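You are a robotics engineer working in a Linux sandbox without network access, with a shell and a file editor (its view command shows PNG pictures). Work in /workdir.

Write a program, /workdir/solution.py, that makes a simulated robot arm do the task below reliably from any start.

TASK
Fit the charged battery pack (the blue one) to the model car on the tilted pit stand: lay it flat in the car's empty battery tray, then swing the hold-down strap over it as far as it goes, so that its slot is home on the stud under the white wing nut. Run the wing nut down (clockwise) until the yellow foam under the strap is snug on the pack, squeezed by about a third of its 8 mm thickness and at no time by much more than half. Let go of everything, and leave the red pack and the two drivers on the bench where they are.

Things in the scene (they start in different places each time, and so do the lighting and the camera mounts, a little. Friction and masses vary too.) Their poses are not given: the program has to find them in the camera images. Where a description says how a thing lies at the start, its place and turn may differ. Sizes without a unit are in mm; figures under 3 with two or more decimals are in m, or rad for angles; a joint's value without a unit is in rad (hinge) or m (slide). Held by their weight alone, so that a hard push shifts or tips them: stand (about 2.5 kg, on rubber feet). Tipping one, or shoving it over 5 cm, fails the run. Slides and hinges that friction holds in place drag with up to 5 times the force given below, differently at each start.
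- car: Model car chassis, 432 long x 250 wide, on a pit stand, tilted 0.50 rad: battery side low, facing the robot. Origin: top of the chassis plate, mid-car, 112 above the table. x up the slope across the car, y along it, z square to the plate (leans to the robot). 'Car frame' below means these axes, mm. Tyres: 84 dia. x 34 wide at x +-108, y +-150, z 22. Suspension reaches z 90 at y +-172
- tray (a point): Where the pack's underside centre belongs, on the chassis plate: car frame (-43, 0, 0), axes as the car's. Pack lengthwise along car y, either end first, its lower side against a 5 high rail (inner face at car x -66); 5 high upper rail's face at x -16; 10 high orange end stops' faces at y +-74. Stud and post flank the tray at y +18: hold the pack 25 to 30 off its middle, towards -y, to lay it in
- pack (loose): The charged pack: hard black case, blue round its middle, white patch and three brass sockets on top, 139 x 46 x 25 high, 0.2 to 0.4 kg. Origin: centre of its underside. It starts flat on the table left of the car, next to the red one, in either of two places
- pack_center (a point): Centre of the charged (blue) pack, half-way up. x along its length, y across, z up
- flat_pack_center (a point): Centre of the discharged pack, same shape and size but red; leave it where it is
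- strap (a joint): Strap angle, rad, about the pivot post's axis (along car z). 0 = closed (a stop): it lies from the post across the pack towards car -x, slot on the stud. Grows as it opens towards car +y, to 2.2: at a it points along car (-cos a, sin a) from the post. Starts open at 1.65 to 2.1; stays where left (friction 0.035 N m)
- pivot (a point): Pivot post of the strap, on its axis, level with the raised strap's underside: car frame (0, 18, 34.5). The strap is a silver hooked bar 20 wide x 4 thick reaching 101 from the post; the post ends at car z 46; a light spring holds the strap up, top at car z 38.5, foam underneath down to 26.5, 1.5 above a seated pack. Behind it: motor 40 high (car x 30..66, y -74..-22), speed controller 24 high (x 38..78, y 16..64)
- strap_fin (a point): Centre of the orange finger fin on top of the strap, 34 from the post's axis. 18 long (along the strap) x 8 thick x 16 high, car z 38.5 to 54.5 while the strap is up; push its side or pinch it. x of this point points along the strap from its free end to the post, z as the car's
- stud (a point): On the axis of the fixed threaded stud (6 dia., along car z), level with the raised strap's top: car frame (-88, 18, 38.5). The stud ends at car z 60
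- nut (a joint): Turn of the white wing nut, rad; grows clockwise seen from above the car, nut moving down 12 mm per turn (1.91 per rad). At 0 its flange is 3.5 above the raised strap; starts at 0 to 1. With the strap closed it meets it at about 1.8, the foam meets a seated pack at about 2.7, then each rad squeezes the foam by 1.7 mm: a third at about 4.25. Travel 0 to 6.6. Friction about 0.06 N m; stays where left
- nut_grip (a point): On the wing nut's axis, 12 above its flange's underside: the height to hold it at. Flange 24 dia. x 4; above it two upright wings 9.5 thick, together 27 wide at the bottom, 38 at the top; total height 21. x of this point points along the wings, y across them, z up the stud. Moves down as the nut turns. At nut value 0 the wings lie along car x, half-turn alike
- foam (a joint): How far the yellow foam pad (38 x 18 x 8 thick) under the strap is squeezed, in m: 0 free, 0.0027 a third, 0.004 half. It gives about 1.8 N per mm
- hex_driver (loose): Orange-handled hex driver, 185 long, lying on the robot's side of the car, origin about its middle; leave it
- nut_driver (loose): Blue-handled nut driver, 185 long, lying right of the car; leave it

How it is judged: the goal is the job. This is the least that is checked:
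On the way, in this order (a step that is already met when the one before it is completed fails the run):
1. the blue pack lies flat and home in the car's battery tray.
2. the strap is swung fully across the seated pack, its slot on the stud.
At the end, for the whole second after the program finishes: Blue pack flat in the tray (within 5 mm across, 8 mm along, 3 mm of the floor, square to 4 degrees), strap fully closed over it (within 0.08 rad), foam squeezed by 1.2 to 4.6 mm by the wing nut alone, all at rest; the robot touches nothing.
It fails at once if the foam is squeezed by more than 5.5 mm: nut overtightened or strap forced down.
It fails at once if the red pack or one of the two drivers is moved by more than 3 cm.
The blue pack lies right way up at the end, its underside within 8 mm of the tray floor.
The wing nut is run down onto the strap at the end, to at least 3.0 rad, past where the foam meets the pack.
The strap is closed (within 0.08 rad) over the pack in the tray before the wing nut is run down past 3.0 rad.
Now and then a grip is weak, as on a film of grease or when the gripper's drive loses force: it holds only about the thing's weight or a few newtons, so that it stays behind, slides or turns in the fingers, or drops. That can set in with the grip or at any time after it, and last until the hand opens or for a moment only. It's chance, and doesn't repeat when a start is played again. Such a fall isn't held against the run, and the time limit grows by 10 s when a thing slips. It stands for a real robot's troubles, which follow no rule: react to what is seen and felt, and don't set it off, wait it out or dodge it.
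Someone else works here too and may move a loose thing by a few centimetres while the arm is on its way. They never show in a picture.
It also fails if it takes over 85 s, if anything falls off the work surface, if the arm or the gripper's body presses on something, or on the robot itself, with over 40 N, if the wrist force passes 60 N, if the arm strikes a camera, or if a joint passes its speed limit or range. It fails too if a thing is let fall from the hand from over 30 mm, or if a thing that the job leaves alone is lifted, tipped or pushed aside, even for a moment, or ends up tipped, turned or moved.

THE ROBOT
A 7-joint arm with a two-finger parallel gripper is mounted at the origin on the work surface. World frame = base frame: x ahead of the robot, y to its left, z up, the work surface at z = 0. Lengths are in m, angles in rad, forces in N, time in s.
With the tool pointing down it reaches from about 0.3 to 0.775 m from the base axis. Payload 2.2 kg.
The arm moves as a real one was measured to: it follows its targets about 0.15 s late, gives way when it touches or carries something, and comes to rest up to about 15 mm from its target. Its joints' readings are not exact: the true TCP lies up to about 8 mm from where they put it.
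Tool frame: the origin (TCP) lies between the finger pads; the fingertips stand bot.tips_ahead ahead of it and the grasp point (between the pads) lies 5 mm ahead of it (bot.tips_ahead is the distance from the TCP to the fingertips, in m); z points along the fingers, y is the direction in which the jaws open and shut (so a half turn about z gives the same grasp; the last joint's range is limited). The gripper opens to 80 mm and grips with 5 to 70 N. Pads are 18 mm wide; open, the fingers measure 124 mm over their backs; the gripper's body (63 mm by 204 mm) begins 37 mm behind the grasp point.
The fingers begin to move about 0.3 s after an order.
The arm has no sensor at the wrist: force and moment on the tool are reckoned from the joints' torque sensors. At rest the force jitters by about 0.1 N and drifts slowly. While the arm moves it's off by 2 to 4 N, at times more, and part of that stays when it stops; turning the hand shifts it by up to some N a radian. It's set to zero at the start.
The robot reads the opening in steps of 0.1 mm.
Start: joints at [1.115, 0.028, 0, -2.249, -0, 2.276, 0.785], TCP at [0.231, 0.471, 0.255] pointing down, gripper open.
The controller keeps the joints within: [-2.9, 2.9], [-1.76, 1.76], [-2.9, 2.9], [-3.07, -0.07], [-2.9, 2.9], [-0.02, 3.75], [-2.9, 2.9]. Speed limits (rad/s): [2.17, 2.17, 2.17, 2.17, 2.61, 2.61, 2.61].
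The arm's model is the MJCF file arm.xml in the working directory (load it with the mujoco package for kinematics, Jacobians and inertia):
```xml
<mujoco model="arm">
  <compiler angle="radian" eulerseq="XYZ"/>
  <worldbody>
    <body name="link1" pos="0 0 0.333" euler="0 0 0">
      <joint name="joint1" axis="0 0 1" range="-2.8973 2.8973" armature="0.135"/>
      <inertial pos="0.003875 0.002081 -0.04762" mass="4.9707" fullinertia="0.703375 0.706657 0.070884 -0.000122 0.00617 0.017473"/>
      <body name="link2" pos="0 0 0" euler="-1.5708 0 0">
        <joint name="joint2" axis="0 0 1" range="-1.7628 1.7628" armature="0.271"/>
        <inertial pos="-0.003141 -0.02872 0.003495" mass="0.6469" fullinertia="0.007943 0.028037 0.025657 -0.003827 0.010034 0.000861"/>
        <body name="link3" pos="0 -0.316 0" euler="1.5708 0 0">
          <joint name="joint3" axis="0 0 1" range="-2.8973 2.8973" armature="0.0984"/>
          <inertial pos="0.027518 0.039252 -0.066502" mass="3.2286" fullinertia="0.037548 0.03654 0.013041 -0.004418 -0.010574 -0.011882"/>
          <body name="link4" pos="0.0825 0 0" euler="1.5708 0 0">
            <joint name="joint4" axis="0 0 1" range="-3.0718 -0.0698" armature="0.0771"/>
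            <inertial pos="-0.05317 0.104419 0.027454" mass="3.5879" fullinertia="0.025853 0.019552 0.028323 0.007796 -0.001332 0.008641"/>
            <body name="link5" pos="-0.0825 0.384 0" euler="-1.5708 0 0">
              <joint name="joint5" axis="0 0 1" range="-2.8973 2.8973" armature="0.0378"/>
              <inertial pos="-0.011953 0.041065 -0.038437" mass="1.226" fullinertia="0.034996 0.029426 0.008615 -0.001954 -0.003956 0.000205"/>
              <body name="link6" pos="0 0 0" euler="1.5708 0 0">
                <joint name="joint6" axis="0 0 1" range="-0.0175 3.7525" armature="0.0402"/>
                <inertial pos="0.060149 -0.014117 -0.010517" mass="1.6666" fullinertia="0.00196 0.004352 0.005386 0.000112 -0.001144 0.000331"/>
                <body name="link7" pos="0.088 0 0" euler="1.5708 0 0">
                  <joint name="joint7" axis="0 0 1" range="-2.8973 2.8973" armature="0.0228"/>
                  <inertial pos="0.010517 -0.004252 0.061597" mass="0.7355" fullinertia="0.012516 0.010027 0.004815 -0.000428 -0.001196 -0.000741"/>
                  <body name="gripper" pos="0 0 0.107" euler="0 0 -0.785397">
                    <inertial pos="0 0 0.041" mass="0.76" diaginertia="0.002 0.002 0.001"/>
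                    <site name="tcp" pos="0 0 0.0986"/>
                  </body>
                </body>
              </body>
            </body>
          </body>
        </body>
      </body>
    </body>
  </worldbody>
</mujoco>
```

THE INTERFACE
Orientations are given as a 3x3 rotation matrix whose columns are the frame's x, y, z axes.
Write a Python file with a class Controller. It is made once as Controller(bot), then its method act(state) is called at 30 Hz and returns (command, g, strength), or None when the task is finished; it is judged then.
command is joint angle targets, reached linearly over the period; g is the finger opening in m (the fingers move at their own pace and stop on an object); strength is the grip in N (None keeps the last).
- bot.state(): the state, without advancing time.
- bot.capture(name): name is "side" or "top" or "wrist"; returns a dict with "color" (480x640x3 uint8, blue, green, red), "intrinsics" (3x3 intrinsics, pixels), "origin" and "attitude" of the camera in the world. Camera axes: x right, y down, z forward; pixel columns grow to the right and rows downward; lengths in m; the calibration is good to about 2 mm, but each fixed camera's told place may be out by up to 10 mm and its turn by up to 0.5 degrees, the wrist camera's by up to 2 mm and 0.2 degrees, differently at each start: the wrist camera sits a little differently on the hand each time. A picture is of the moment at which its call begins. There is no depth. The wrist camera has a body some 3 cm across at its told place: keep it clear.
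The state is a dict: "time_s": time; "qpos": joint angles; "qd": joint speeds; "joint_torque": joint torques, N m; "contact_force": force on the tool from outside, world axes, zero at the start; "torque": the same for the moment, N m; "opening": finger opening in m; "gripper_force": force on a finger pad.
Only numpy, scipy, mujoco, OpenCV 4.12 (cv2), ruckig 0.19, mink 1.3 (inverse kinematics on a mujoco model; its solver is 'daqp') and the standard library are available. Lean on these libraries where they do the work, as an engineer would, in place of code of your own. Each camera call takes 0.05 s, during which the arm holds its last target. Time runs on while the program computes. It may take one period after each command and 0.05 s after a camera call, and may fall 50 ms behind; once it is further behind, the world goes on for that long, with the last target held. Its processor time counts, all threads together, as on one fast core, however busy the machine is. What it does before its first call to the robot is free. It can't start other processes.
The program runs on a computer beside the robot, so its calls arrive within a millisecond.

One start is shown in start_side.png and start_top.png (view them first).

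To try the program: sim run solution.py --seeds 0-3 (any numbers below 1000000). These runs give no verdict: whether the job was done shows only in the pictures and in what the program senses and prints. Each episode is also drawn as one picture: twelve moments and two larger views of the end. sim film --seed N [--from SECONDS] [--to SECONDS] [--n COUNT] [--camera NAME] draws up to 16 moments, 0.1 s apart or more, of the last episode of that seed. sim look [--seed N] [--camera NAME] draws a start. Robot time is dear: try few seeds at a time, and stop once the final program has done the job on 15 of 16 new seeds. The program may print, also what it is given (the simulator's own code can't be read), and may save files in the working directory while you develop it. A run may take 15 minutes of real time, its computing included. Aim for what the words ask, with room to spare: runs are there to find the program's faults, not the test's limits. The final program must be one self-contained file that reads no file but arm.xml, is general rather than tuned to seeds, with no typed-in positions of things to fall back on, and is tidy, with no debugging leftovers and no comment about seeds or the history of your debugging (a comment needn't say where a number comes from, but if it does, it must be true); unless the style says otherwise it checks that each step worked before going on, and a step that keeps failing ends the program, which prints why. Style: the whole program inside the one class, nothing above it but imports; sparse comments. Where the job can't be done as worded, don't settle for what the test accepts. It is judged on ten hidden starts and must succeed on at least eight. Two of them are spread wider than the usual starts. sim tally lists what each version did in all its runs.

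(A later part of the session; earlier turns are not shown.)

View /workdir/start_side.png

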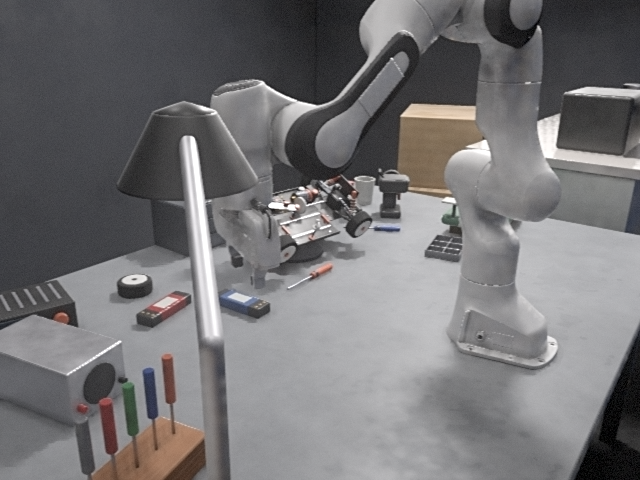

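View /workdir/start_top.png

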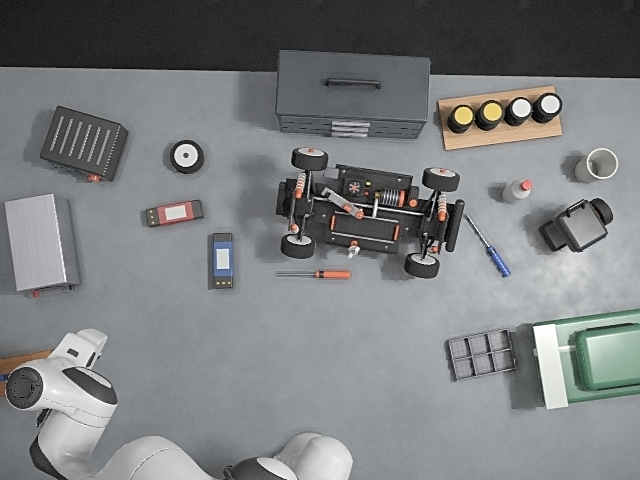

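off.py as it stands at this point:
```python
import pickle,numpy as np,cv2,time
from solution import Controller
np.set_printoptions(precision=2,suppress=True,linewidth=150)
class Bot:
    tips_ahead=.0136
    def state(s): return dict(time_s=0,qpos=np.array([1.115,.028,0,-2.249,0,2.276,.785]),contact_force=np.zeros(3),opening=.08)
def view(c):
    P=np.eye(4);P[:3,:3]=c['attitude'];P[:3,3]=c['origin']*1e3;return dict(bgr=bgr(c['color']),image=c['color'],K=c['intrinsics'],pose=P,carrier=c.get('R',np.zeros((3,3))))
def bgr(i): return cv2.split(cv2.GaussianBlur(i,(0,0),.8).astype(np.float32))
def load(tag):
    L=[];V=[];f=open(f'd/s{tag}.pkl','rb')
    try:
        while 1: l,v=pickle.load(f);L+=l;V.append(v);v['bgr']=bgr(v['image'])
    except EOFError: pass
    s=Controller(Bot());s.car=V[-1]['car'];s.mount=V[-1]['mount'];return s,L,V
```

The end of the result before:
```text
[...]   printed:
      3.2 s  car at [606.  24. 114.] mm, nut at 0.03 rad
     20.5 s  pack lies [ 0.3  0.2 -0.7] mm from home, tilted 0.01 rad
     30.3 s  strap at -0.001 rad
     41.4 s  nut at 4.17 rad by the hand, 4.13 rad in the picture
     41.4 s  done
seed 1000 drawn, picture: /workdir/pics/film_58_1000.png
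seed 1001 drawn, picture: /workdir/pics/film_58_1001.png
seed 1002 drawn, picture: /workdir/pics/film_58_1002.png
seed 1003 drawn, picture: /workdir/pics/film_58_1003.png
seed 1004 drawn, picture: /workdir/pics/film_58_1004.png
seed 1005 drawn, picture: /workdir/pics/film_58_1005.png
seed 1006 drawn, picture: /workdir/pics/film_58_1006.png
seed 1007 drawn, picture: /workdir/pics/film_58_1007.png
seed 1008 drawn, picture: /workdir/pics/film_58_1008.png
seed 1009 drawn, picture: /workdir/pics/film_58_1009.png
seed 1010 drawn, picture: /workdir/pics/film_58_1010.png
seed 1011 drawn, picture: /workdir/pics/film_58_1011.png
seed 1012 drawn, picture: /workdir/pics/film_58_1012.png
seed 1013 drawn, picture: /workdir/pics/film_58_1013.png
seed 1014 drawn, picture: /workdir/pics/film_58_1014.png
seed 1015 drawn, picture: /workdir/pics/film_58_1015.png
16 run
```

```bash
cd /workdir; python - <<'E'
import cv2,numpy as np
I=[cv2.imread(f'pics/film_58_{k}.png')[675:] for k in range(1000,1016)]
I=[np.hstack([i[110:400,90:440],i[50:340,720:1100]]) for i in I]
I=[cv2.resize(i,None,fx=.75,fy=.75,interpolation=cv2.INTER_AREA) for i in I];I+=[I[0]*0]*2
cv2.imwrite('m.png',np.vstack([np.hstack(I[k:k+3]) for k in range(0,18,3)]))
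E
cat > t17.py <<'E'
from off import *
import sys
rng=np.random.default_rng(2);bad=0;W=[]
for k in range(160):
    x,y,a=(543,-159,rng.uniform(-.22,.2)) if k<30 else (rng.uniform(490,600),rng.uniform(-260,80),rng.uniform(-.3,.3))
    s=Controller(Bot());s.car=s.pose(x,y,113)@s.tilted(a);s.stance=st=s.choose_stance();g=s.grasp_on(s.pose(rng.uniform(350,620),rng.uniform(250,420),0,rng.random()*3));N=[];E=[];D=[]
    def go(P):
        J=s.trace(P);N.append(s.spline(J,250).x[-1]);s.q=J[-1];E.append(abs(s.target-P[-1])[:3,:3].max())
        D.append(max(np.linalg.norm((s.forward((p+q)/2)-(s.forward(p)+s.forward(q))/2)[:3,3]) for p,q in zip(J,J[1:])))
    try:
        go([s.gateway(s.target),s.lookout()]);go([s.gateway(g),s.aloft(g),g]);go([s.aloft(g),s.gateway(g),s.hover()])
        go([s.over_car(-41,-27,22)]);go([s.over_car(-41,-27,92)]);go([s.lookout()]);A=rng.uniform(1.65,2.1)
        w=np.array([s.wrist_at(-34*np.cos(b),18+34*np.sin(b),-b) for b in (A,0)]);f=min((0,np.pi),key=lambda t:abs(w-t).max());h=lambda a,l=0:s.car@s.pose(0,18,0,-a)@s.down(-34,0,57+l,f)
        go([h(A,28)]);go([h(A)]);go([h(b) for b in np.linspace(A,0,9)[1:]]);go([h(0,35)]);go([s.lookout()]);n=.07 if k<30 else rng.random()
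        for _ in range(3):
            w=s.wrist_at(-88,18,-n);f=np.pi*np.floor((w+2.74)/np.pi);e=min(4.25,n+2.74-(w-f));h=lambda n,l=0:s.over_car(-88,18,62-1.91*n+l,f-n)
            go([h(n,26)]);go([h(n)]);go([h(b) for b in np.linspace(n,e,9)[1:]]);go([h(e,38)]);go([s.lookout()]);n=e
            if n>4.05: break
    except RuntimeError: print(k,np.r_[x,y,a],'FAIL at',len(N),s.q);continue
    W.append(sum(N))
    if max(E)>.05 or max(D)>5: print(k,np.r_[x,y,a],'rot',np.argmax(E),round(max(E),2),'dev',np.argmax(D),round(max(D),1),st)
print(np.mean(W),max(W))
E
python t17.py
```

View /workdir/m.png

```text
5 [ 543.   -159.      0.17] rot 14 0.09 dev 19 1.0 [-1.52  0.45  0.91 -2.54 -0.96  3.18 -0.71]
11 [ 543.   -159.      0.19] rot 14 0.09 dev 19 1.0 [-1.57  0.49  0.95 -2.52 -1.04  3.14 -0.68]
16 [ 543.  -159.    -0.2] rot 15 0.02 dev 15 12.9 [-0.41  0.21  0.   -2.67 -0.41  3.39 -0.57]
18 [ 543.   -159.      0.19] rot 14 0.09 dev 19 1.0 [-1.58  0.5   0.96 -2.52 -1.03  3.14 -0.69]
22 [ 543.   -159.     -0.19] rot 3 0.0 dev 15 5.8 [-1.58  0.49  1.06 -2.46 -1.78  2.94  0.47]
24 [ 543.   -159.     -0.18] rot 7 0.05 dev 11 5.0 [-1.58  0.5   1.05 -2.46 -1.78  2.94  0.46]
26 [ 543.   -159.      0.19] rot 14 0.09 dev 19 1.0 [-1.57  0.49  0.96 -2.52 -1.04  3.14 -0.68]
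34 [ 502.29 -193.44   -0.26] rot 9 0.0 dev 9 8.6 [-0.5   0.16 -0.02 -2.75 -0.46  3.42 -0.56]
37 [509.98  11.66   0.07] rot 4 0.0 dev 11 13.0 [-1.38  0.34  1.14 -2.58 -2.    3.01  0.79]
40 [ 508.56 -138.13   -0.25] rot 4 0.0 dev 3 5.5 [-0.11  0.14 -0.21 -2.8  -0.2   3.44 -0.64]
46 [ 518.32 -110.71   -0.17] FAIL at 11 [-2.48  0.16  2.05 -2.73 -1.33  3.14  0.24]
47 [538.78 -18.79  -0.09] rot 9 0.0 dev 9 5.1 [ 1.37  0.47 -1.15 -2.53  1.87  2.92 -2.16]
48 [ 540.88 -179.51   -0.2 ] rot 7 0.14 dev 3 3.7 [-1.6   0.5   1.04 -2.44 -1.76  2.95  0.41]
60 [550.12  62.93   0.22] FAIL at 15 [-0.44  0.04  0.47 -2.89 -0.28  3.42  1.99]
64 [506.32  54.15   0.09] rot 10 0.0 dev 11 6.7 [-1.23  0.28  1.11 -2.58 -2.01  3.02  0.91]
65 [492.56 -30.43   0.04] rot 15 0.33 dev 11 7.1 [ 1.51  0.35 -1.37 -2.66  1.96  2.88 -2.49]
74 [ 500.58 -111.67    0.1 ] rot 13 0.06 dev 7 1.7 [-0.5   0.2  -0.09 -2.65 -1.29  3.49 -0.14]
81 [ 513.26 -172.38    0.16] rot 14 0.12 dev 19 1.4 [-1.67  0.45  0.98 -2.6  -1.02  3.18 -0.71]
88 [494.92   7.34   0.1 ] rot 14 0.11 dev 2 1.6 [ 1.59  0.36 -1.36 -2.65  1.96  2.88 -2.47]
92 [516.25  44.42   0.02] rot 14 0.17 dev 14 2.1 [-1.36  0.39  1.24 -2.59 -1.92  2.89  0.82]
93 [506.06 -66.35   0.02] rot 9 0.0 dev 9 15.6 [-0.27  0.12 -0.06 -2.82 -0.57  3.46 -0.54]
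94 [ 501.05 -182.76   -0.21] rot 7 0.0 dev 9 5.7 [-0.52  0.16 -0.02 -2.74 -0.6   3.43 -0.5 ]
98 [ 501.11 -210.23    0.04] rot 14 0.13 dev 9 1.3 [-1.64  0.39  0.9  -2.61 -0.97  3.23 -0.68]
99 [ 491.5  -228.14    0.23] rot 14 0.1 dev 0 1.8 [-1.96  0.63  1.14 -2.56 -0.92  3.01 -1.07]
100 [ 515.4  -188.2    -0.16] rot 0 0.0 dev 15 5.5 [-1.73  0.5   1.09 -2.49 -1.79  2.99  0.33]
109 [509.17 -19.89   0.02] rot 6 0.0 dev 11 21.0 [-1.46  0.34  1.15 -2.58 -2.    3.01  0.77]
113 [539.74  38.61   0.08] FAIL at 10 [-2.43 -0.01  2.63 -2.78  0.35  3.29 -2.6 ]
114 [535.6   16.65   0.02] rot 20 0.0 dev 16 5.3 [ 0.06  0.15 -0.02 -2.78  0.03  3.43 -0.79]
115 [ 490.2  -201.67    0.01] rot 14 0.15 dev 9 2.3 [-1.58  0.32  0.83 -2.66 -0.96  3.3  -0.62]
116 [546.27  73.76   0.13] FAIL at 10 [ 0.99  0.04 -0.82 -2.76 -0.07  3.28 -2.25]
117 [ 529.62 -104.69   -0.02] rot 3 0.07 dev 15 19.7 [-0.5   0.18  0.09 -2.71 -0.68  3.42 -0.48]
129 [533.64  60.31  -0.05] rot 11 0.11 dev 3 1.0 [-0.09  0.16  0.05 -2.48 -1.92  3.13  1.14]
136 [569.15  35.5    0.08] FAIL at 6 [ 2.37  0.03 -2.16 -2.73  0.58  3.22 -1.23]
137 [511.75  12.7    0.  ] rot 14 0.08 dev 5 2.3 [-1.29  0.28  1.09 -2.57 -2.    3.02  0.91]
139 [514.04 -22.7    0.17] rot 7 0.0 dev 15 6.6 [-0.35  0.15  0.02 -2.76 -0.82  3.45 -0.44]
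141 [527.55 -52.87  -0.1 ] rot 15 0.0 dev 11 5.1 [-0.1   0.14  0.   -2.8  -0.    3.44 -0.79]
144 [ 507.36 -242.89    0.14] rot 14 0.08 dev 0 0.9 [-1.86  0.59  1.07 -2.52 -0.96  3.05 -0.92]
146 [519.95 -89.91   0.13] rot 14 0.19 dev 19 5.3 [-1.03  0.22  0.55 -2.71 -0.83  3.38 -0.57]
154 [ 491.85 -174.01   -0.02] rot 14 0.25 dev 9 1.1 [-1.27  0.22  0.61 -2.71 -0.89  3.38 -0.56]
19.14539299258651 25.889359507290795
```

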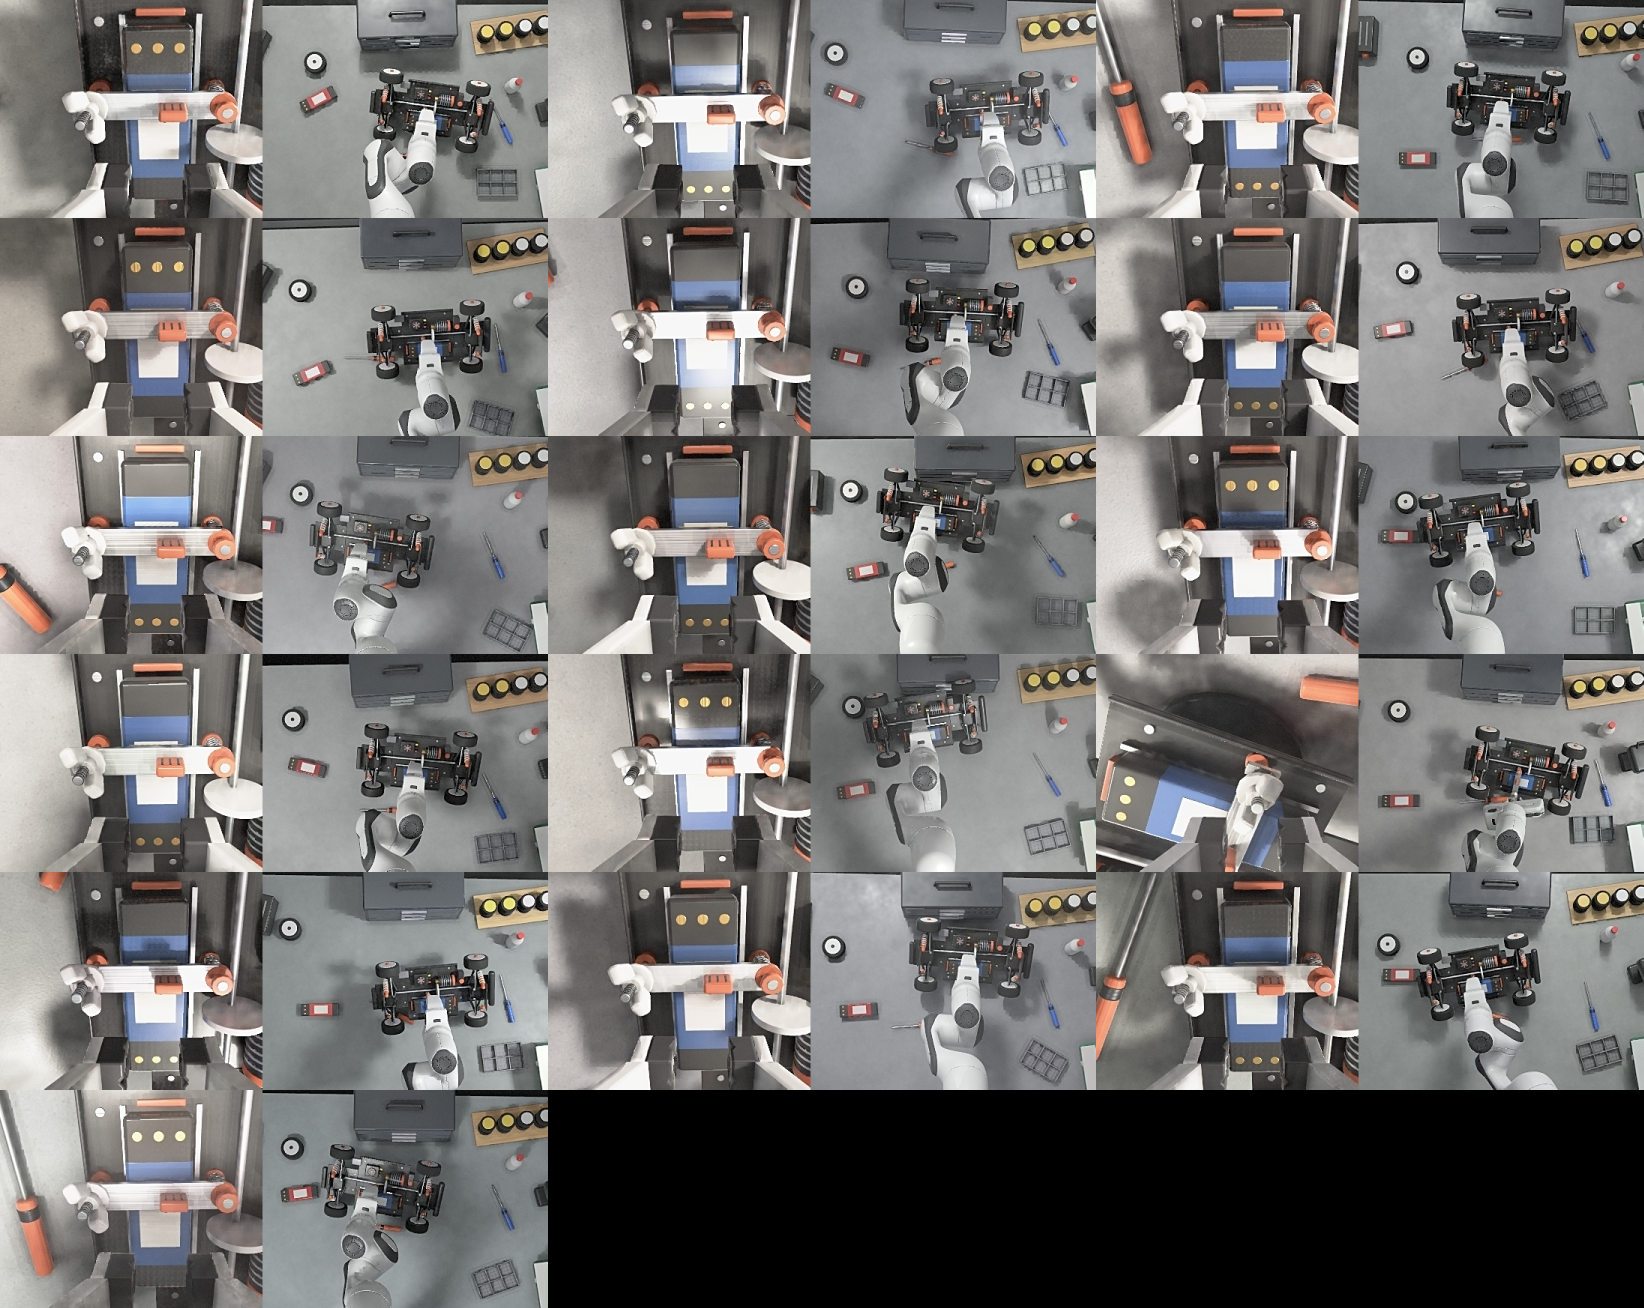

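```bash
cd /workdir && cp solution.py solution_v58.py.bak && cat solution.py
```

```bash
cd /workdir && cat t17.py ed.py off.py; sim tally | tail -20
```

```text
from collections import deque
from itertools import islice, product

import cv2
import mink
import mujoco
import numpy as np
import ruckig
from scipy.interpolate import CubicSpline
from scipy.ndimage import map_coordinates
from scipy.optimize import least_squares
from scipy.spatial import KDTree
from scipy.spatial.transform import Rotation


class Controller:
    """Lays the blue pack in the car's tray, closes the strap and runs the wing nut down.

    Poses are 4x4 matrices with lengths in mm. Steps are generators that yield once a period.
    """

    CAR_TILT, CAR_HEIGHT = 0.5, 112
    # Orange parts in the car frame: stud collar, post, +y end stop, fan hub, -y end stop.
    MARKS = np.array([[-88, 18, 3.5], [0, 18, 46], [-41, 76, 5], [58, 40, 25], [-41, -76, 5]])
    # Corners of the pack's white patch, from the point of the underside below its centre.
    PATCH = np.array([[25, 15, 25.3], [25, -15, 25.3], [-25, -15, 25.3], [-25, 15, 25.3]])
    # Boxes around the car as (centre, half size): tyres, suspension, shock towers, bumpers, chassis.
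    HULL = np.array([[[x, y, 22], [17, 42, 40]] for x in (-108, 108) for y in (-150, 150)]
                    + [[[0, y, 25], [92, 36, 30]] for y in (-148, 148)]
                    + [[[0, y, 70], [55, 12, 22]] for y in (-172, 172)]
                    + [[[0, 0, 12], [50, 216, 16]], [[0, 0, 30], [105, 92, 33]]])
    # Points on the room the hand takes up as it comes in along its axis: body, wrist, camera, fingers.
    HAND = np.array([*product((-30, 30), np.linspace(-102, 102, 9), range(-32, -250, -30)),
                     *product((-46, 46), (0,), range(-100, -250, -30)),
                     *product((60, 92), (-17, 17), range(-62, -250, -30)), (-10, 0, 0), (10, 0, 0)])
    OUTLINE = np.array([*product(np.linspace(-70, 70, 9), (-23, 0, 23), (25,))])
    GRIP_OFFSET, GRIP_HEIGHT, OPEN = 27, 22, 60
    NUT_GOAL, NUT_LEAD, WING = 4.25, 1.91, 10

    PERIOD, LAG, WRIST_RANGE = 1 / 30, 0.11, 2.8
    JOINT_SPEED = np.array([1.3, 1.3, 1.3, 1.3, 1.7, 1.7, 1.9])
    # A model of the arm's softness, in SI units.
    JOINT_STIFFNESS = np.diag([40.0, 30, 50, 25, 35, 25, 10])
    TOOL_STIFFNESS = np.diag([750.0, 750, 750, 15, 15, 15])
    JOINT_DAMPING = np.diag([4.0, 6, 5, 5, 3, 2, 1])
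    TOOL_DAMPING = np.diag([37.0, 37, 37, 2, 2, 2])
    JOINT_FRICTION = np.array([0.75, 1.0, 0.65, 0.65, 0.7, 0.8, 0.4])

    def __init__(self, bot):
        cv2.setNumThreads(1)
        self.model = mujoco.MjModel.from_xml_path("arm.xml")
        self.arm = mink.Configuration(self.model)
        self.reach = mink.FrameTask("tcp", "site", 1.0, [0.3, 0.3, 0])
        self.posture = mink.PostureTask(self.model, np.array([1e-3, 1e-3, 1e-3, 1e-3, 1.3e-3, 1e-3, 1]))
        self.limits = [mink.ConfigurationLimit(self.model, min_distance_from_limits=0.05)]
        self.bot = bot
        self.tips = 1000 * bot.tips_ahead
        self.state = bot.state()
        self.home = self.q = np.array(self.state["qpos"])
        self.history = deque([(self.now - self.PERIOD, self.q)], maxlen=10)
        self.forces = deque([self.state["contact_force"]], maxlen=3)
        self.integral = self.free_integral = self.speed = np.zeros(7)
        self.compliant = False
        self.jaws, self.strength = 80, 70
        self.mount, self.top_error = np.zeros(3), np.zeros(3)  # corrections to the cameras' told places
        self.car = self.stance = self.held = self.clutter = None
        self.steps = self.job()

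    def act(self, state):
        self.state = state
        self.forces.append(state["contact_force"])
        try:
            next(self.steps)
        except StopIteration:
            return None
        except RuntimeError as reason:
            self.say(f"giving up: {reason}")
            return None
        return self.servo(), self.jaws / 1000, self.strength

    def say(self, text):
        print(f"{self.now:5.1f} s  {text}")

    # ---- The job

    def job(self):
        nut = yield from self.survey()
        yield from self.fit_pack()
        yield from self.close_strap()
        yield from self.run_nut_down(nut)
        self.say("done")

    def survey(self):
        """Locates the car, roughly from above and then with the wrist camera; returns the nut's angle."""
        top = self.look("top")
        self.car = rough = self.find_car(top)
        self.stance = self.choose_stance()
        views = []
        route, aside = [self.gateway(self.target)], 0
        for _ in range(5):
            yield from self.move(route + [self.lookout() @ self.pose(0, aside, -abs(aside))], 450)
            yield from self.settle(2)
            route, view = [], self.look()
            if self.fit_car(view, self.MARKS, 20):
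                views.append(view)
            else:
                aside = -25 if aside > 0 else 25
            if len(views) == 2:
                break
        else:
            raise RuntimeError("the wrist camera cannot make out the battery tray")
        self.top_error[:2] = (self.car - rough)[:2, 3]
        self.clutter = self.find_clutter(top)
        nut = self.nut_angle(views, -0.05, 1.05)
        self.say(f"car at {self.car[:3, 3].round()} mm, nut at {nut:.2f} rad")
        return nut

    def inspect(self):
        """Rises to the lookout, takes a picture and brings the car's pose up to date."""
        height = (np.linalg.inv(self.car) @ self.target)[2, 3]
        if height < 85:
            yield from self.move([self.target @ self.pose(z=height - 92)], 130)
        yield from self.move([self.lookout()], 250)
        yield from self.settle(2)
        view = self.look()
        self.follow_car(view, self.MARKS[1:4], 5)
        return view

    def fit_pack(self):
        pack = None
        for _ in range(4):
            if pack is None or pack[2, 3] < 40:
                holding = yield from self.fetch_pack()
            else:
                holding = yield from self.lift_from_car(pack)
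            if holding:
                yield from self.lay_pack()
            self.jaws = self.OPEN
            view = yield from self.inspect()
            home = self.car @ self.pose(-43, yaw=np.pi / 2)
            pack = self.find_pack(view, home)
            if pack is None and holding:
                yield from self.move([self.over_car(-20, -40, 115)], 250)
                yield from self.settle(2)
                pack = self.find_pack(self.look(), home)
            if self.seated(pack):
                return
        raise RuntimeError("the pack could not be seated in the tray")

    def fetch_pack(self):
        """Brings the pack from the table to above the tray; returns whether it is still held there."""
        pack = yield from self.locate_pack()
        hand, _ = self.plan_pick(pack)
        outward = (hand - self.car)[:2, 3]
        viewpoint = self.pose(*(15 * outward / np.linalg.norm(outward))) @ hand @ self.pose(z=-80)
        self.jaws = self.OPEN
        yield from self.move([self.gateway(hand), self.aloft(viewpoint), viewpoint], 450)
        for _ in range(4):
            holding = yield from self.take_pack(lambda found: self.plan_pick(self.grounded(found)))
            grasp = self.target
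            route = [self.aloft(grasp), self.gateway(grasp), self.hover()]
            stopped = yield from self.move(route, 350, self.slip_watch() if holding else None)
            yield from self.settle(2.5, 0.4)
            if not (stopped or holding and self.slipped()):
                return holding
            if self.opening > 40:
                self.say("the pack has turned in the fingers; setting it down")
                yield from self.set_down(grasp)
            else:
                self.say("the pack has dropped")
                self.jaws = self.OPEN
                if np.linalg.norm((self.tool - grasp)[:2, 3]) > 25:
                    yield from self.move([self.gateway(grasp), self.lookout()], 450)
                    return False
            yield from self.move([grasp @ self.pose(z=-80)], 200)
        raise RuntimeError("the pack keeps slipping")

    def locate_pack(self):
        pack = self.spot_pack(self.look("top"))
        if pack is None:
            aside = self.forward(self.home)
            yield from self.move([self.gateway(aside), aside], 450)
            pack = self.spot_pack(self.look("top"))
        if pack is None:
            raise RuntimeError("the blue pack is not to be seen right way up on the table")
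        return pack

    def take_pack(self, plan):
        """Closes in on the pack below, looking again after each move, and grips it."""
        pack = None
        for _ in range(9):
            yield from self.settle(1.5)
            pack = self.find_pack(self.look(), pack)
            if pack is None:
                if self.tool[2, 3] > 150:
                    break
                yield from self.move([self.target @ self.pose(z=-80)], 200)
                continue
            hand, pull = plan(pack)
            off = np.linalg.inv(hand) @ self.tool
            if pull is not None:
                yield from self.drag_pack(hand, pull)
                pack = pull @ pack
            elif abs(off[0, 3]) > 6 or abs(off[1, 3]) > 4 or np.trace(off) < 3.99:
                yield from self.reach_over(hand)
            elif np.abs(off[:3, 3]).max() > 2.5:
                if (yield from self.move([hand], 70, self.bump(12))):
                    yield from self.move([self.target @ self.pose(z=-45)], 150)
            else:
                self.held = np.linalg.inv(self.tool) @ pack
                yield from self.grip(0, 70)
                if self.held_pack() is not None:
                    return True
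                yield from self.grip(self.OPEN)
        self.say("the pack could not be gripped")
        return False

    def reach_over(self, hand):
        """Goes to 40 mm short of a pose, climbing first if the way there passes close to the car."""
        start, end = self.target, hand @ self.pose(z=-40)
        route = [start @ self.pose(z=-40)] if (np.linalg.inv(hand) @ start)[2, 3] > -25 else []
        tight = min(self.clearance(self.blend(start, end, share), self.HAND) for share in np.linspace(0.1, 0.9, 9)) < 10
        if tight and hand[2, 3] < 60:
            route = [self.aloft(start), self.aloft(end)]
        yield from self.move(route + [end], 250)

    def drag_pack(self, hand, pull):
        """Presses the fingertips on the pack and slides it over the table."""
        self.say(f"the pack is hemmed in; drawing it out by {np.linalg.norm(pull[:3, 3]):.0f} mm")
        yield from self.reach_over(hand)
        self.jaws = 8
        yield from self.move([hand @ self.pose(z=-10)], 70)
        yield from self.settle(2)
        self.relax()
        yield from self.move([self.pose(z=-17) @ hand], 45, self.bump(16))
        yield from self.move([pull @ self.target], 80, self.bump(20))
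        yield from self.wait(0.2)
        self.stiffen()
        yield from self.move([self.target @ self.pose(z=-70)], 180)
        yield from self.grip(self.OPEN)

    def lift_from_car(self, pack):
        """Picks up a pack that lies askew on the car."""
        def plan(found):
            grasp = np.linalg.inv(self.car) @ self.grasp_on(found)
            return self.over_car(*grasp[:3, 3], self.heading(grasp)), None

        self.jaws = self.OPEN
        yield from self.move([plan(pack)[0] @ self.pose(z=-65)], 200)
        holding = yield from self.take_pack(plan)
        yield from self.move([self.target @ self.pose(z=-65), self.hover()], 130)
        yield from self.settle(2.5, 0.4)
        return holding

    def slipped(self, view=None):
        held = self.held_pack(view)
        return held is None or abs(self.droop(held)) > 0.28

    def slip_watch(self):
        """A test for the pack having dropped or turned, with a picture every 0.4 s."""
        due = self.now + 0.4

        def test():
            nonlocal due
            if self.now < due:
                return self.opening < 43
            due = self.now + 0.4
            return self.slipped()

        return test

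    def set_down(self, grasp):
        """Stands the drooping end on the table where the pack was taken, and lowers the pack flat."""
        if np.linalg.norm((self.tool - grasp)[:2, 3]) > 25:
            route = [self.target, self.gateway(grasp), self.aloft(grasp)]
            if np.linalg.norm((route[0] - grasp)[:2, 3]) < np.linalg.norm((route[1] - grasp)[:2, 3]):
                del route[1]
            yield from self.move([self.pose(z=70) @ pose for pose in route] + [grasp @ self.pose(z=-130)], 320)
        held = self.held_pack()
        if self.opening > 40:
            hang = 120 if held is None else self.apply(held, [[70, 0, 0], [-70, 0, 0]])[:, 2].max() - self.GRIP_HEIGHT
            hang = min(hang, (self.tool - grasp)[2, 3])
            yield from self.move([grasp @ self.pose(hang / 8, 0, 3 - hang)], 90, self.bump(10))
            self.strength = 15
            yield from self.move([grasp @ self.pose(-hang / 6, 0, -0.8 * hang), grasp], 90, self.bump(20))
        yield from self.grip(self.OPEN)

    def plan_pick(self, pack):
        """A grasp for the pack and None, or where to press on it and how to slide it into the open."""
        def roomy(grasp):
            from_car, crowding = self.room(grasp)
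            return from_car > (9 if self.turning(grasp) < 0.3 else 15) and crowding < 12

        grasps = [self.grasp_on(pack @ self.pose(yaw=yaw)) for yaw in (0, np.pi)]
        grasps = [grasp for grasp in grasps if np.isfinite(self.turning(grasp))]
        if any(map(roomy, grasps)):
            return min(filter(roomy, grasps), key=lambda grasp: self.turning(grasp) + self.room(grasp)[1] / 2), None
        hand = self.plan_press(pack)
        return hand, self.plan_pull(pack, hand, grasps)

    def plan_press(self, pack):
        options = []
        for along, yaw, lean in product((-52, -30, 0, 30, 52), np.arange(16) * np.pi / 8, (0.0, 0.3, 0.55)):
            tip = pack @ self.down(along, 0, 25 + 9 * np.sin(lean), yaw)
            hand = tip @ self.nudge(np.array([0, 0, 0, 0, -lean, 0])) @ self.pose(z=-self.tips)
            out_of_view = abs(along * np.sin(yaw)) > 45
            awkwardness = self.turning(hand, lean) + 8 * lean + abs(along) / 20 + 5 * out_of_view
            options.append((awkwardness + max(0, 25 - self.clearance(hand, self.HAND)), hand))
        hand = min(options, key=lambda option: option[0])[1]
        if self.clearance(hand, self.HAND) < 4:
            raise RuntimeError("the hand cannot get at the pack without striking the car")
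        return hand

    def plan_pull(self, pack, hand, grasps):
        def cramp(grasp):
            from_car, crowding = self.room(grasp)
            return 6 * max(0, 36 - from_car) + 4 * crowding

        def effort(pull):
            steps = [self.pose(*(share * pull[:3, 3])) for share in (0.25, 0.5, 0.75, 1)]
            return (np.linalg.norm(pull[:3, 3]) + min(cramp(pull @ grasp) for grasp in grasps)
                    + 15 * max(self.crowding(step @ pack, self.OUTLINE) for step in steps)
< truncated lines 323-724 >
...edges will do, as under glare, if they are just where they should be
            if share > best and (on_table or as_expected or share > 0.85 and fitted[2, 3] > -12):
                best, pack = share, fitted @ self.pose(yaw=np.pi * (fitted[:3, 0] @ view["carrier"][:, 0] < 0))
            if best > 0.7 or pack is not None and as_expected:
                break
        return None if pack is None else pack @ self.pose(self.off_centre(view, pack))

    def off_centre(self, view, pack):
        """How far along x the pack's middle is from the patch's: 4 mm towards the brass sockets."""
        b, _, r = view["bgr"]
        probes = np.reshape([*product((55, 58, 61, -55, -58, -61), (-14, -7, 0, 7, 14), (25.5,))], (2, 3, 5, 3))
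        yellow = self.sample(r - b, self.project(view, self.apply(pack, probes)))
        ahead, behind = (yellow[..., ::2].mean(2) - yellow[..., 1::2].mean(2)).max(1)
        return 4 if ahead > max(behind, 8) else -4

    def strap_angle(self, view, sunk=0.0):
        """The strap's angle from its fin and, when nearly closed, more exactly from its long edge."""
        x, y, _ = (self.on_plane(view, self.orange_spots(view), self.car, 46.5 - sunk) - [0, 18, 0]).T
        angles = np.arctan2(y, -x)
        misses = np.where((angles > -0.2) & (angles < 2.35), np.abs(np.hypot(x, y) - 34), np.inf)
        if misses.min() > 5:
            raise RuntimeError("the strap's fin is not in sight")
        rough = angles[misses.argmin()]
        if rough > 0.25:
            return rough
        angles = rough + np.arange(-0.07, 0.08, 0.005)
        probes = np.reshape([*product(range(-74, -12, 2), (-10.5, -9.5), (38.5 - sunk,))], (-1, 2, 3))
        probes = probes[np.abs(probes[:, 0, 0] + 34) > 12]  # the fin hides the edge behind it
        world = np.array([self.apply(self.car @ self.pose(0, 18, 0, -a), probes) for a in angles])
        steps = sum(np.abs(np.diff(self.sample(channel, self.project(view, world)))) for channel in view["bgr"])
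        return angles[np.sqrt(steps).sum((1, 2)).argmax()]

    def nut_angle(self, views, low, high):
        """The angle in a range at which the outline of the wings' bright tops fits the pictures best."""
        edges = [([r, side * 4.6], [0, side]) for r in (11, 13, 15, 16.5) for side in (-1, 1)]
        edges += [([r, y], [out, 0]) for r, out in ((18, 1), (9.5, -1)) for y in (-3, -1, 1, 3)]
        edges = np.pad(edges, ((0, 0), (0, 0), (0, 1)))
        points, normals = np.concatenate([edges, -edges]).transpose(1, 0, 2)
        points[:, 2] = 62.7 - 0.4 * (np.abs(points[:, 0]) - 9.5)
        probes = points + np.linspace(-1.5, 1.5, 7)[:, None, None] * normals
        angles = np.arange(low, high, 0.02)
        world = np.array([self.apply(self.car @ self.pose(-88, 18, -self.NUT_LEAD * n, -n), probes)
                          for n in angles])
        scores = 0
        for view in views:
            levels = self.sample(view["bgr"][2], self.project(view, world))
            steps = (levels[:, :-3] - levels[:, 3:]).max(1)
            scores = scores + np.tanh(steps / 15).mean(1) + levels[:, 0].mean(1) / 150
        return angles[np.argmax(scores)]

    # ---- Motion

    def servo(self):
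        """Joint targets that make the soft arm follow self.q despite its inertia, sag and friction."""
        times, past = zip(*self.history)
        error = [np.interp(self.now - self.LAG, times, joint) for joint in np.transpose(past)] - self.state["qpos"]
        if self.compliant:
            error[:6] = 0
        speed = (self.q - past[-1]) / self.PERIOD
        acceleration = np.clip((speed - self.speed) / self.PERIOD, -6, 6)
        self.speed = speed
        self.history.append((self.now, self.q))
        self.integral = np.clip(self.integral + 2.5 * self.PERIOD * np.clip(error, -0.015, 0.015), -0.06, 0.06)
        self.arm.update(self.state["qpos"])
        jacobian = self.arm.get_frame_jacobian("tcp", "site")
        stiffness = self.JOINT_STIFFNESS + jacobian.T @ self.TOOL_STIFFNESS @ jacobian
        damping = self.JOINT_DAMPING + jacobian.T @ self.TOOL_DAMPING @ jacobian
        torque = self.JOINT_FRICTION * (0.7 * np.tanh(speed / 0.005) + 0.35 * np.tanh(error / 0.002))
        torque += damping @ speed + self.arm.get_inertia_matrix() @ acceleration
        command = self.q + self.integral + 0.3 * error + np.linalg.solve(stiffness, torque)
        return np.clip(command, *(self.model.jnt_range + [0.03, -0.03]).T)

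    def solve(self, pose, near):
        """The closest joint angles for a pose: six joints place the tool's axis, the last turns the hand."""
        def twist():
            return self.heading(self.arm.data.site("tcp").xmat.reshape(3, 3).T @ pose[:3, :3])

        self.arm.update(np.r_[near[:6], 0])
        self.posture.set_target_from_configuration(self.arm)
        for _ in range(30):
            untwisted = pose @ self.pose(yaw=-twist())
            untwisted[:3, 3] /= 1000
            self.reach.set_target(mink.SE3.from_matrix(untwisted))
            step = mink.solve_ik(self.arm, [self.reach, self.posture], 1.0, "daqp", 1e-6, limits=self.limits)
            size = np.abs(step).max()
            self.arm.integrate_inplace(step, min(1.0, 0.3 / (size + 1e-9)))
            if size < 3e-3:
                break
        return np.r_[self.arm.q[:6], twist()]

    def choose_stance(self):
        """Joint angles over the tray, elbow swung so that the work there keeps off the singularities."""
        work = [self.lookout(), self.over_car(-41, -28, 22), self.over_car(-88, 18, 55), self.over_car(15, 47, 57)]
        bearing = np.arctan2(self.car[1, 3], self.car[0, 3])
        options = []
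        for swing in (-1.3, -0.9, -0.45, 0, 0.45, 0.9, 1.3):
            for roll in (-1, -0.5, 0, 0.5, 1):
                guess = np.array([bearing - swing, 0.3, swing, -2.5, roll, 3.0, -0.8 - roll])
                stance = self.solve(self.over_car(-50, 0, 55), guess)
                joints = np.array([self.solve(pose, stance) for pose in work])
                margin = np.abs(joints[..., None] - self.model.jnt_range).min()
                cost = np.linalg.norm(np.ptp(joints, axis=0)) + 10 * max(0, 0.25 - margin)
                options.append((cost + 0.3 * abs(stance[6] + 0.6) + 0.2 * abs(stance[2]), stance))
        return min(options, key=lambda option: option[0])[1]

    def bench_stance(self, grasp):
        """Rough joint angles, elbow upright, for a grasp on the table."""
        bearing, lengthwise = np.arctan2(grasp[1, 3], grasp[0, 3]), self.heading(self.car) + np.pi / 2
        yaw = lengthwise + self.wrap(self.heading(grasp) - lengthwise)
        return np.array([bearing, 0.3, 0, -2.2, 0, 2.5, np.pi / 4 + bearing - yaw])

    def trace(self, poses):
        """Joint angles along straight legs through the poses, drawn gradually towards a stance."""
        corners = [self.target, *poses]
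        lengths = np.linalg.norm(np.diff(corners, axis=0)[:, :3, 3], axis=1) + 1e-3
        x, y, _ = (np.linalg.inv(self.car) @ poses[-1])[:3, 3]
        on_car = abs(x) < 110 and abs(y) < 90
        goal = self.solve(poses[-1], self.stance if on_car else self.bench_stance(poses[-1]))
        joints, left = [self.q], lengths.sum()
        for start, end, length in zip(corners, poses, lengths):
            steps = np.linspace(0, 1, 2 + int(length / 20))
            leg, stride = [joints[-1]], length * steps[1]
            for step in steps[1:]:
                pull = goal - leg[-1]
                pull *= stride / max(left, 200 * np.abs(pull[:6]).max())
                left -= stride
                station = self.blend(start, end, step)
                leg.append(self.solve(station, leg[-1] + pull))
                if np.linalg.norm((self.forward(leg[-1]) - station)[:3, 3]) > 10:
                    raise RuntimeError("a place on the way is out of reach")
            # The hand turns whichever way round keeps the last joint within its range.
            leg = np.array(leg)
            wrist = np.unwrap(leg[:, 6])
            leg[:, 6] = np.clip(wrist + steps * (leg[-1, 6] - wrist[-1]), -self.WRIST_RANGE, self.WRIST_RANGE)
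            joints.extend(leg[1:])
        return np.array(joints)

    def spline(self, joints, speed):
        """A path through the joint angles, timed for the tool's speed and the joints' limits."""
        lengths = np.linalg.norm(np.diff([self.forward(q)[:3, 3] for q in joints], axis=0), axis=1)
        spans = np.maximum(lengths / speed, (np.abs(np.diff(joints, axis=0)) / self.JOINT_SPEED).max(1)) + 1e-3
        for _ in range(6):
            path = CubicSpline(np.r_[0, np.cumsum(spans)], joints, bc_type="natural")
            times = path.x[:-1, None] + spans[:, None] * np.linspace(0, 1, 5)
            haste = np.maximum(np.abs(path(times, 1)) / self.JOINT_SPEED, np.sqrt(np.abs(path(times, 2)) / 7))
            spans *= np.maximum(1, haste.max((1, 2))) ** 0.6
        return path

    def move(self, poses, speed, until=None):
        """Moves smoothly through the poses at up to `speed` mm/s; True if `until` cut it short."""
        joints = self.trace(poses)
        if speed > 300:
            for _ in range(4):  # round the corners of long, fast moves
                joints[1:-1] = (joints[:-2] + 2 * joints[1:-1] + joints[2:]) / 4
        path = self.spline(joints, speed)
        limits, timing = ruckig.InputParameter(1), ruckig.Trajectory(1)
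        limits.target_position = [path.x[-1]]
        limits.max_velocity, limits.max_acceleration, limits.max_jerk = [1], [3], [15]
        ruckig.Ruckig(1).calculate(limits, timing)
        for t in np.arange(0, timing.duration, self.PERIOD) + self.PERIOD:
            self.q = path(timing.at_time(min(t, timing.duration))[0][0])
            yield
            if until and until():
                return True
        return False

    def wait(self, seconds, until=None):
        for _ in range(round(seconds / self.PERIOD)):
            yield
            if until and until():
                return True
        return False

    def settle(self, tolerance, patience=1.2):
        def there():
            error = np.linalg.norm((self.tool - self.target)[:3, 3])
            return error < tolerance and np.abs(self.state["qd"]).max() < 0.04 * tolerance

        yield from self.wait(0.2)
        if (yield from self.wait(patience, there)) and self.jaws > 0:
            self.free_integral = self.integral

    def grip(self, jaws, strength=None):
        """Orders an opening and waits for the fingers to stop."""
        self.jaws, self.strength = jaws, strength or self.strength
        openings = deque(maxlen=4)

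        def stopped():
            openings.append(self.opening)
            return len(openings) == 4 and np.ptp(openings) < 0.25

        yield from self.wait(0.4)
        yield from self.wait(1.5, stopped)

    def bump(self, newtons):
        """A test for the force on the tool having changed by this much from now."""
        base = np.mean(self.forces, axis=0)
        return lambda: np.linalg.norm(np.mean(self.forces, axis=0) - base) > newtons

    def relax(self):
        """Lets the arm give way to what it touches; only the hand's turn is still corrected."""
        self.compliant = True

    def stiffen(self):
        """Takes up exact tracking again from where the arm is, dropping any push built up in contact."""
        self.compliant = False
        self.q, self.integral = np.array(self.state["qpos"]), self.free_integral
        self.history.clear()
        self.history.append((self.now - self.PERIOD, self.q))

    # ---- Geometry

    @property
    def now(self):
        return self.state["time_s"]

    @property
    def opening(self):
        return 1000 * self.state["opening"]

    @property
    def tool(self):
        return self.forward(self.state["qpos"])

    @property
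    def target(self):
        return self.forward(self.q)

    def forward(self, q):
        self.arm.update(q)
        pose = self.arm.get_transform_frame_to_world("tcp", "site").as_matrix()
        pose[:3, 3] *= 1000
        return pose

    def over_car(self, x, y, z, yaw=np.pi / 2):
        return self.car @ self.down(x, y, z, yaw)

    def lookout(self):
        return self.over_car(-43, 15, 115)

    def hover(self):
        return self.over_car(-41, -self.GRIP_OFFSET, 110)

    def aloft(self, hand):
        """A pose by the bench drawn back along the tool's axis until it is well above the car beside it."""
        uphill = (np.linalg.inv(self.levelled(self.car)) @ hand)[0, 3]
        height = np.interp(uphill, (-150, 0), (210, 275))
        return hand @ self.pose(z=(height - hand[2, 3]) / hand[2, 2])

    def gateway(self, other):
        """A pose clear of the car's low left wheel, on the way between the tray and `other`."""
        pose = self.blend(other, self.lookout(), 0.6)
        pose[:3, 3] = self.apply(self.car, [-70, 150, 175])
        return pose

    def grasp_on(self, pack):
        return pack @ self.down(-self.GRIP_OFFSET, 0, self.GRIP_HEIGHT, 0)

    def wrist_at(self, x, y, yaw):
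        """The last joint's angle for working at a place on the car with this hand yaw."""
        return self.trace([self.over_car(x, y, z) for z in (86, 58)])[-1, 6] + np.pi / 2 - yaw

    def tilted(self, yaw):
        pose = np.eye(4)
        pose[:3, :3] = Rotation.from_euler("ZY", [yaw, -self.CAR_TILT]).as_matrix()
        return pose

    def levelled(self, pose):
        return self.pose(*pose[:3, 3], self.heading(pose))

    def grounded(self, pack):
        """A pack's pose levelled and slid along the line of sight to a height the table can have."""
        sight = self.apply(pack, [0, 0, 25]) - self.apply(self.tool, [76, 0, -78])
        excess = pack[2, 3] - np.clip(pack[2, 3], -8, 8)
        return self.pose(*(-excess * sight / sight[2])) @ self.levelled(pack)

    def down(self, x, y, z, yaw):
        return self.pose(x, y, z, yaw) @ np.diag([1, -1, -1, 1])

    @staticmethod
    def pose(x=0.0, y=0.0, z=0.0, yaw=0.0):
        c, s = np.cos(yaw), np.sin(yaw)
        return np.array([[c, -s, 0, x], [s, c, 0, y], [0, 0, 1, z], [0, 0, 0, 1]])

    @staticmethod
    def nudge(change):
        pose = np.eye(4)
        pose[:3, 3], pose[:3, :3] = change[:3], cv2.Rodrigues(change[3:])[0]
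        return pose

    @staticmethod
    def blend(a, b, share):
        pose = a + share * (b - a)
        turn = Rotation.from_matrix(a[:3, :3].T @ b[:3, :3]).as_rotvec()
        pose[:3, :3] = a[:3, :3] @ Rotation.from_rotvec(share * turn).as_matrix()
        return pose

    @staticmethod
    def apply(pose, points):
        return np.asarray(points) @ pose[:3, :3].T + pose[:3, 3]

    @staticmethod
    def heading(pose):
        return np.arctan2(pose[1, 0], pose[0, 0])

    @staticmethod
    def droop(held):
        return np.arctan2(held[2, 0], -held[2, 2])

    @staticmethod
    def wrap(angle):
        return (angle + np.pi) % (2 * np.pi) - np.pi
```

```text
from off import *
import sys
rng=np.random.default_rng(2);bad=0;W=[]
for k in range(160):
    x,y,a=(543,-159,rng.uniform(-.22,.2)) if k<30 else (rng.uniform(490,600),rng.uniform(-260,80),rng.uniform(-.3,.3))
    s=Controller(Bot());s.car=s.pose(x,y,113)@s.tilted(a);s.stance=st=s.choose_stance();g=s.grasp_on(s.pose(rng.uniform(350,620),rng.uniform(250,420),0,rng.random()*3));N=[];E=[];D=[]
    def go(P):
        J=s.trace(P);N.append(s.spline(J,250).x[-1]);s.q=J[-1];E.append(abs(s.target-P[-1])[:3,:3].max())
        D.append(max(np.linalg.norm((s.forward((p+q)/2)-(s.forward(p)+s.forward(q))/2)[:3,3]) for p,q in zip(J,J[1:])))
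    try:
        go([s.gateway(s.target),s.lookout()]);go([s.gateway(g),s.aloft(g),g]);go([s.aloft(g),s.gateway(g),s.hover()])
        go([s.over_car(-41,-27,22)]);go([s.over_car(-41,-27,92)]);go([s.lookout()]);A=rng.uniform(1.65,2.1)
        w=np.array([s.wrist_at(-34*np.cos(b),18+34*np.sin(b),-b) for b in (A,0)]);f=min((0,np.pi),key=lambda t:abs(w-t).max());h=lambda a,l=0:s.car@s.pose(0,18,0,-a)@s.down(-34,0,57+l,f)
        go([h(A,28)]);go([h(A)]);go([h(b) for b in np.linspace(A,0,9)[1:]]);go([h(0,35)]);go([s.lookout()]);n=.07 if k<30 else rng.random()
        for _ in range(3):
            w=s.wrist_at(-88,18,-n);f=np.pi*np.floor((w+2.74)/np.pi);e=min(4.25,n+2.74-(w-f));h=lambda n,l=0:s.over_car(-88,18,62-1.91*n+l,f-n)
            go([h(n,26)]);go([h(n)]);go([h(b) for b in np.linspace(n,e,9)[1:]]);go([h(e,38)]);go([s.lookout()]);n=e
            if n>4.05: break
    except RuntimeError: print(k,np.r_[x,y,a],'FAIL at',len(N),s.q);continue
    W.append(sum(N))
    if max(E)>.05 or max(D)>5: print(k,np.r_[x,y,a],'rot',np.argmax(E),round(max(E),2),'dev',np.argmax(D),round(max(D),1),st)
print(np.mean(W),max(W))
class Ed:
    def __enter__(s): s.s=open('solution.py').read();return s
    def __call__(s,a,b): assert s.s.count(a)==1,(s.s.count(a),a);s.s=s.s.replace(a,b)
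    def fn(s,name,new):
        import re
        m=re.search(r'    def %s\(.*?(?=\n    (def |@|# ----))'%name,s.s,re.S);s.s=s.s[:m.start()]+new.lstrip('\n')+s.s[m.end()+(not new):]
    def __exit__(s,e,*a):
        if e is None: open('solution.py','w').write(s.s)
import pickle,numpy as np,cv2,time
from solution import Controller
np.set_printoptions(precision=2,suppress=True,linewidth=150)
class Bot:
    tips_ahead=.0136
    def state(s): return dict(time_s=0,qpos=np.array([1.115,.028,0,-2.249,0,2.276,.785]),contact_force=np.zeros(3),opening=.08)
def view(c):
    P=np.eye(4);P[:3,:3]=c['attitude'];P[:3,3]=c['origin']*1e3;return dict(bgr=bgr(c['color']),image=c['color'],K=c['intrinsics'],pose=P,carrier=c.get('R',np.zeros((3,3))))
def bgr(i): return cv2.split(cv2.GaussianBlur(i,(0,0),.8).astype(np.float32))
def load(tag):
    L=[];V=[];f=open(f'd/s{tag}.pkl','rb')
    try:
        while 1: l,v=pickle.load(f);L+=l;V.append(v);v['bgr']=bgr(v['image'])
    except EOFError: pass
    s=Controller(Bot());s.car=V[-1]['car'];s.mount=V[-1]['mount'];return s,L,V
versions 1-6: 12 runs
version 7, dev.py: 6 runs, on seeds 6-11; peak wrist force 11 N, highest fall 0 mm, largest shift of a thing to be left alone 0 mm
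version 8, exp.py: 4 runs, on seeds 0-1,5-6; peak wrist force 18 N, highest fall 0 mm, largest shift of a thing to be left alone 0 mm
version 9, dev.py: 6 runs, on seeds 11,18-19,39,74,84; peak wrist force 21 N, highest fall 0 mm, largest shift of a thing to be left alone 0 mm
version 10, dev.py: 7 runs, on seeds 11-17; peak wrist force 18 N, highest fall 0 mm, largest shift of a thing to be left alone 0 mm
version 11, inj20.py: 1 runs, on seeds 20; peak wrist force 10 N, highest fall 0 mm, largest shift of a thing to be left alone 0 mm
version 12, inj21.py: 1 runs, on seeds 21; peak wrist force 8 N, highest fall 0 mm, largest shift of a thing to be left alone 0 mm
version 13, inj22.py: 1 runs, on seeds 22; peak wrist force 17 N, highest fall 0 mm, largest shift of a thing to be left alone 0 mm
version 14, inj23.py: 1 runs, on seeds 23; peak wrist force 7 N, highest fall 119 mm, largest shift of a thing to be left alone 0 mm
version 15, dev.py: 1 runs, on seeds 15; peak wrist force 17 N, highest fall 0 mm, largest shift of a thing to be left alone 0 mm
version 16, inj24.py: 1 runs, on seeds 24; peak wrist force 8 N, highest fall 0 mm, largest shift of a thing to be left alone 0 mm
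version 17, inj25.py: 1 runs, on seeds 25; peak wrist force 19 N, highest fall 9 mm, largest shift of a thing to be left alone 0 mm
version 18, solution.py as it stands: 16 runs, on seeds 1000-1015; peak wrist force 18 N, highest fall 0 mm, largest shift of a thing to be left alone 0 mm
```

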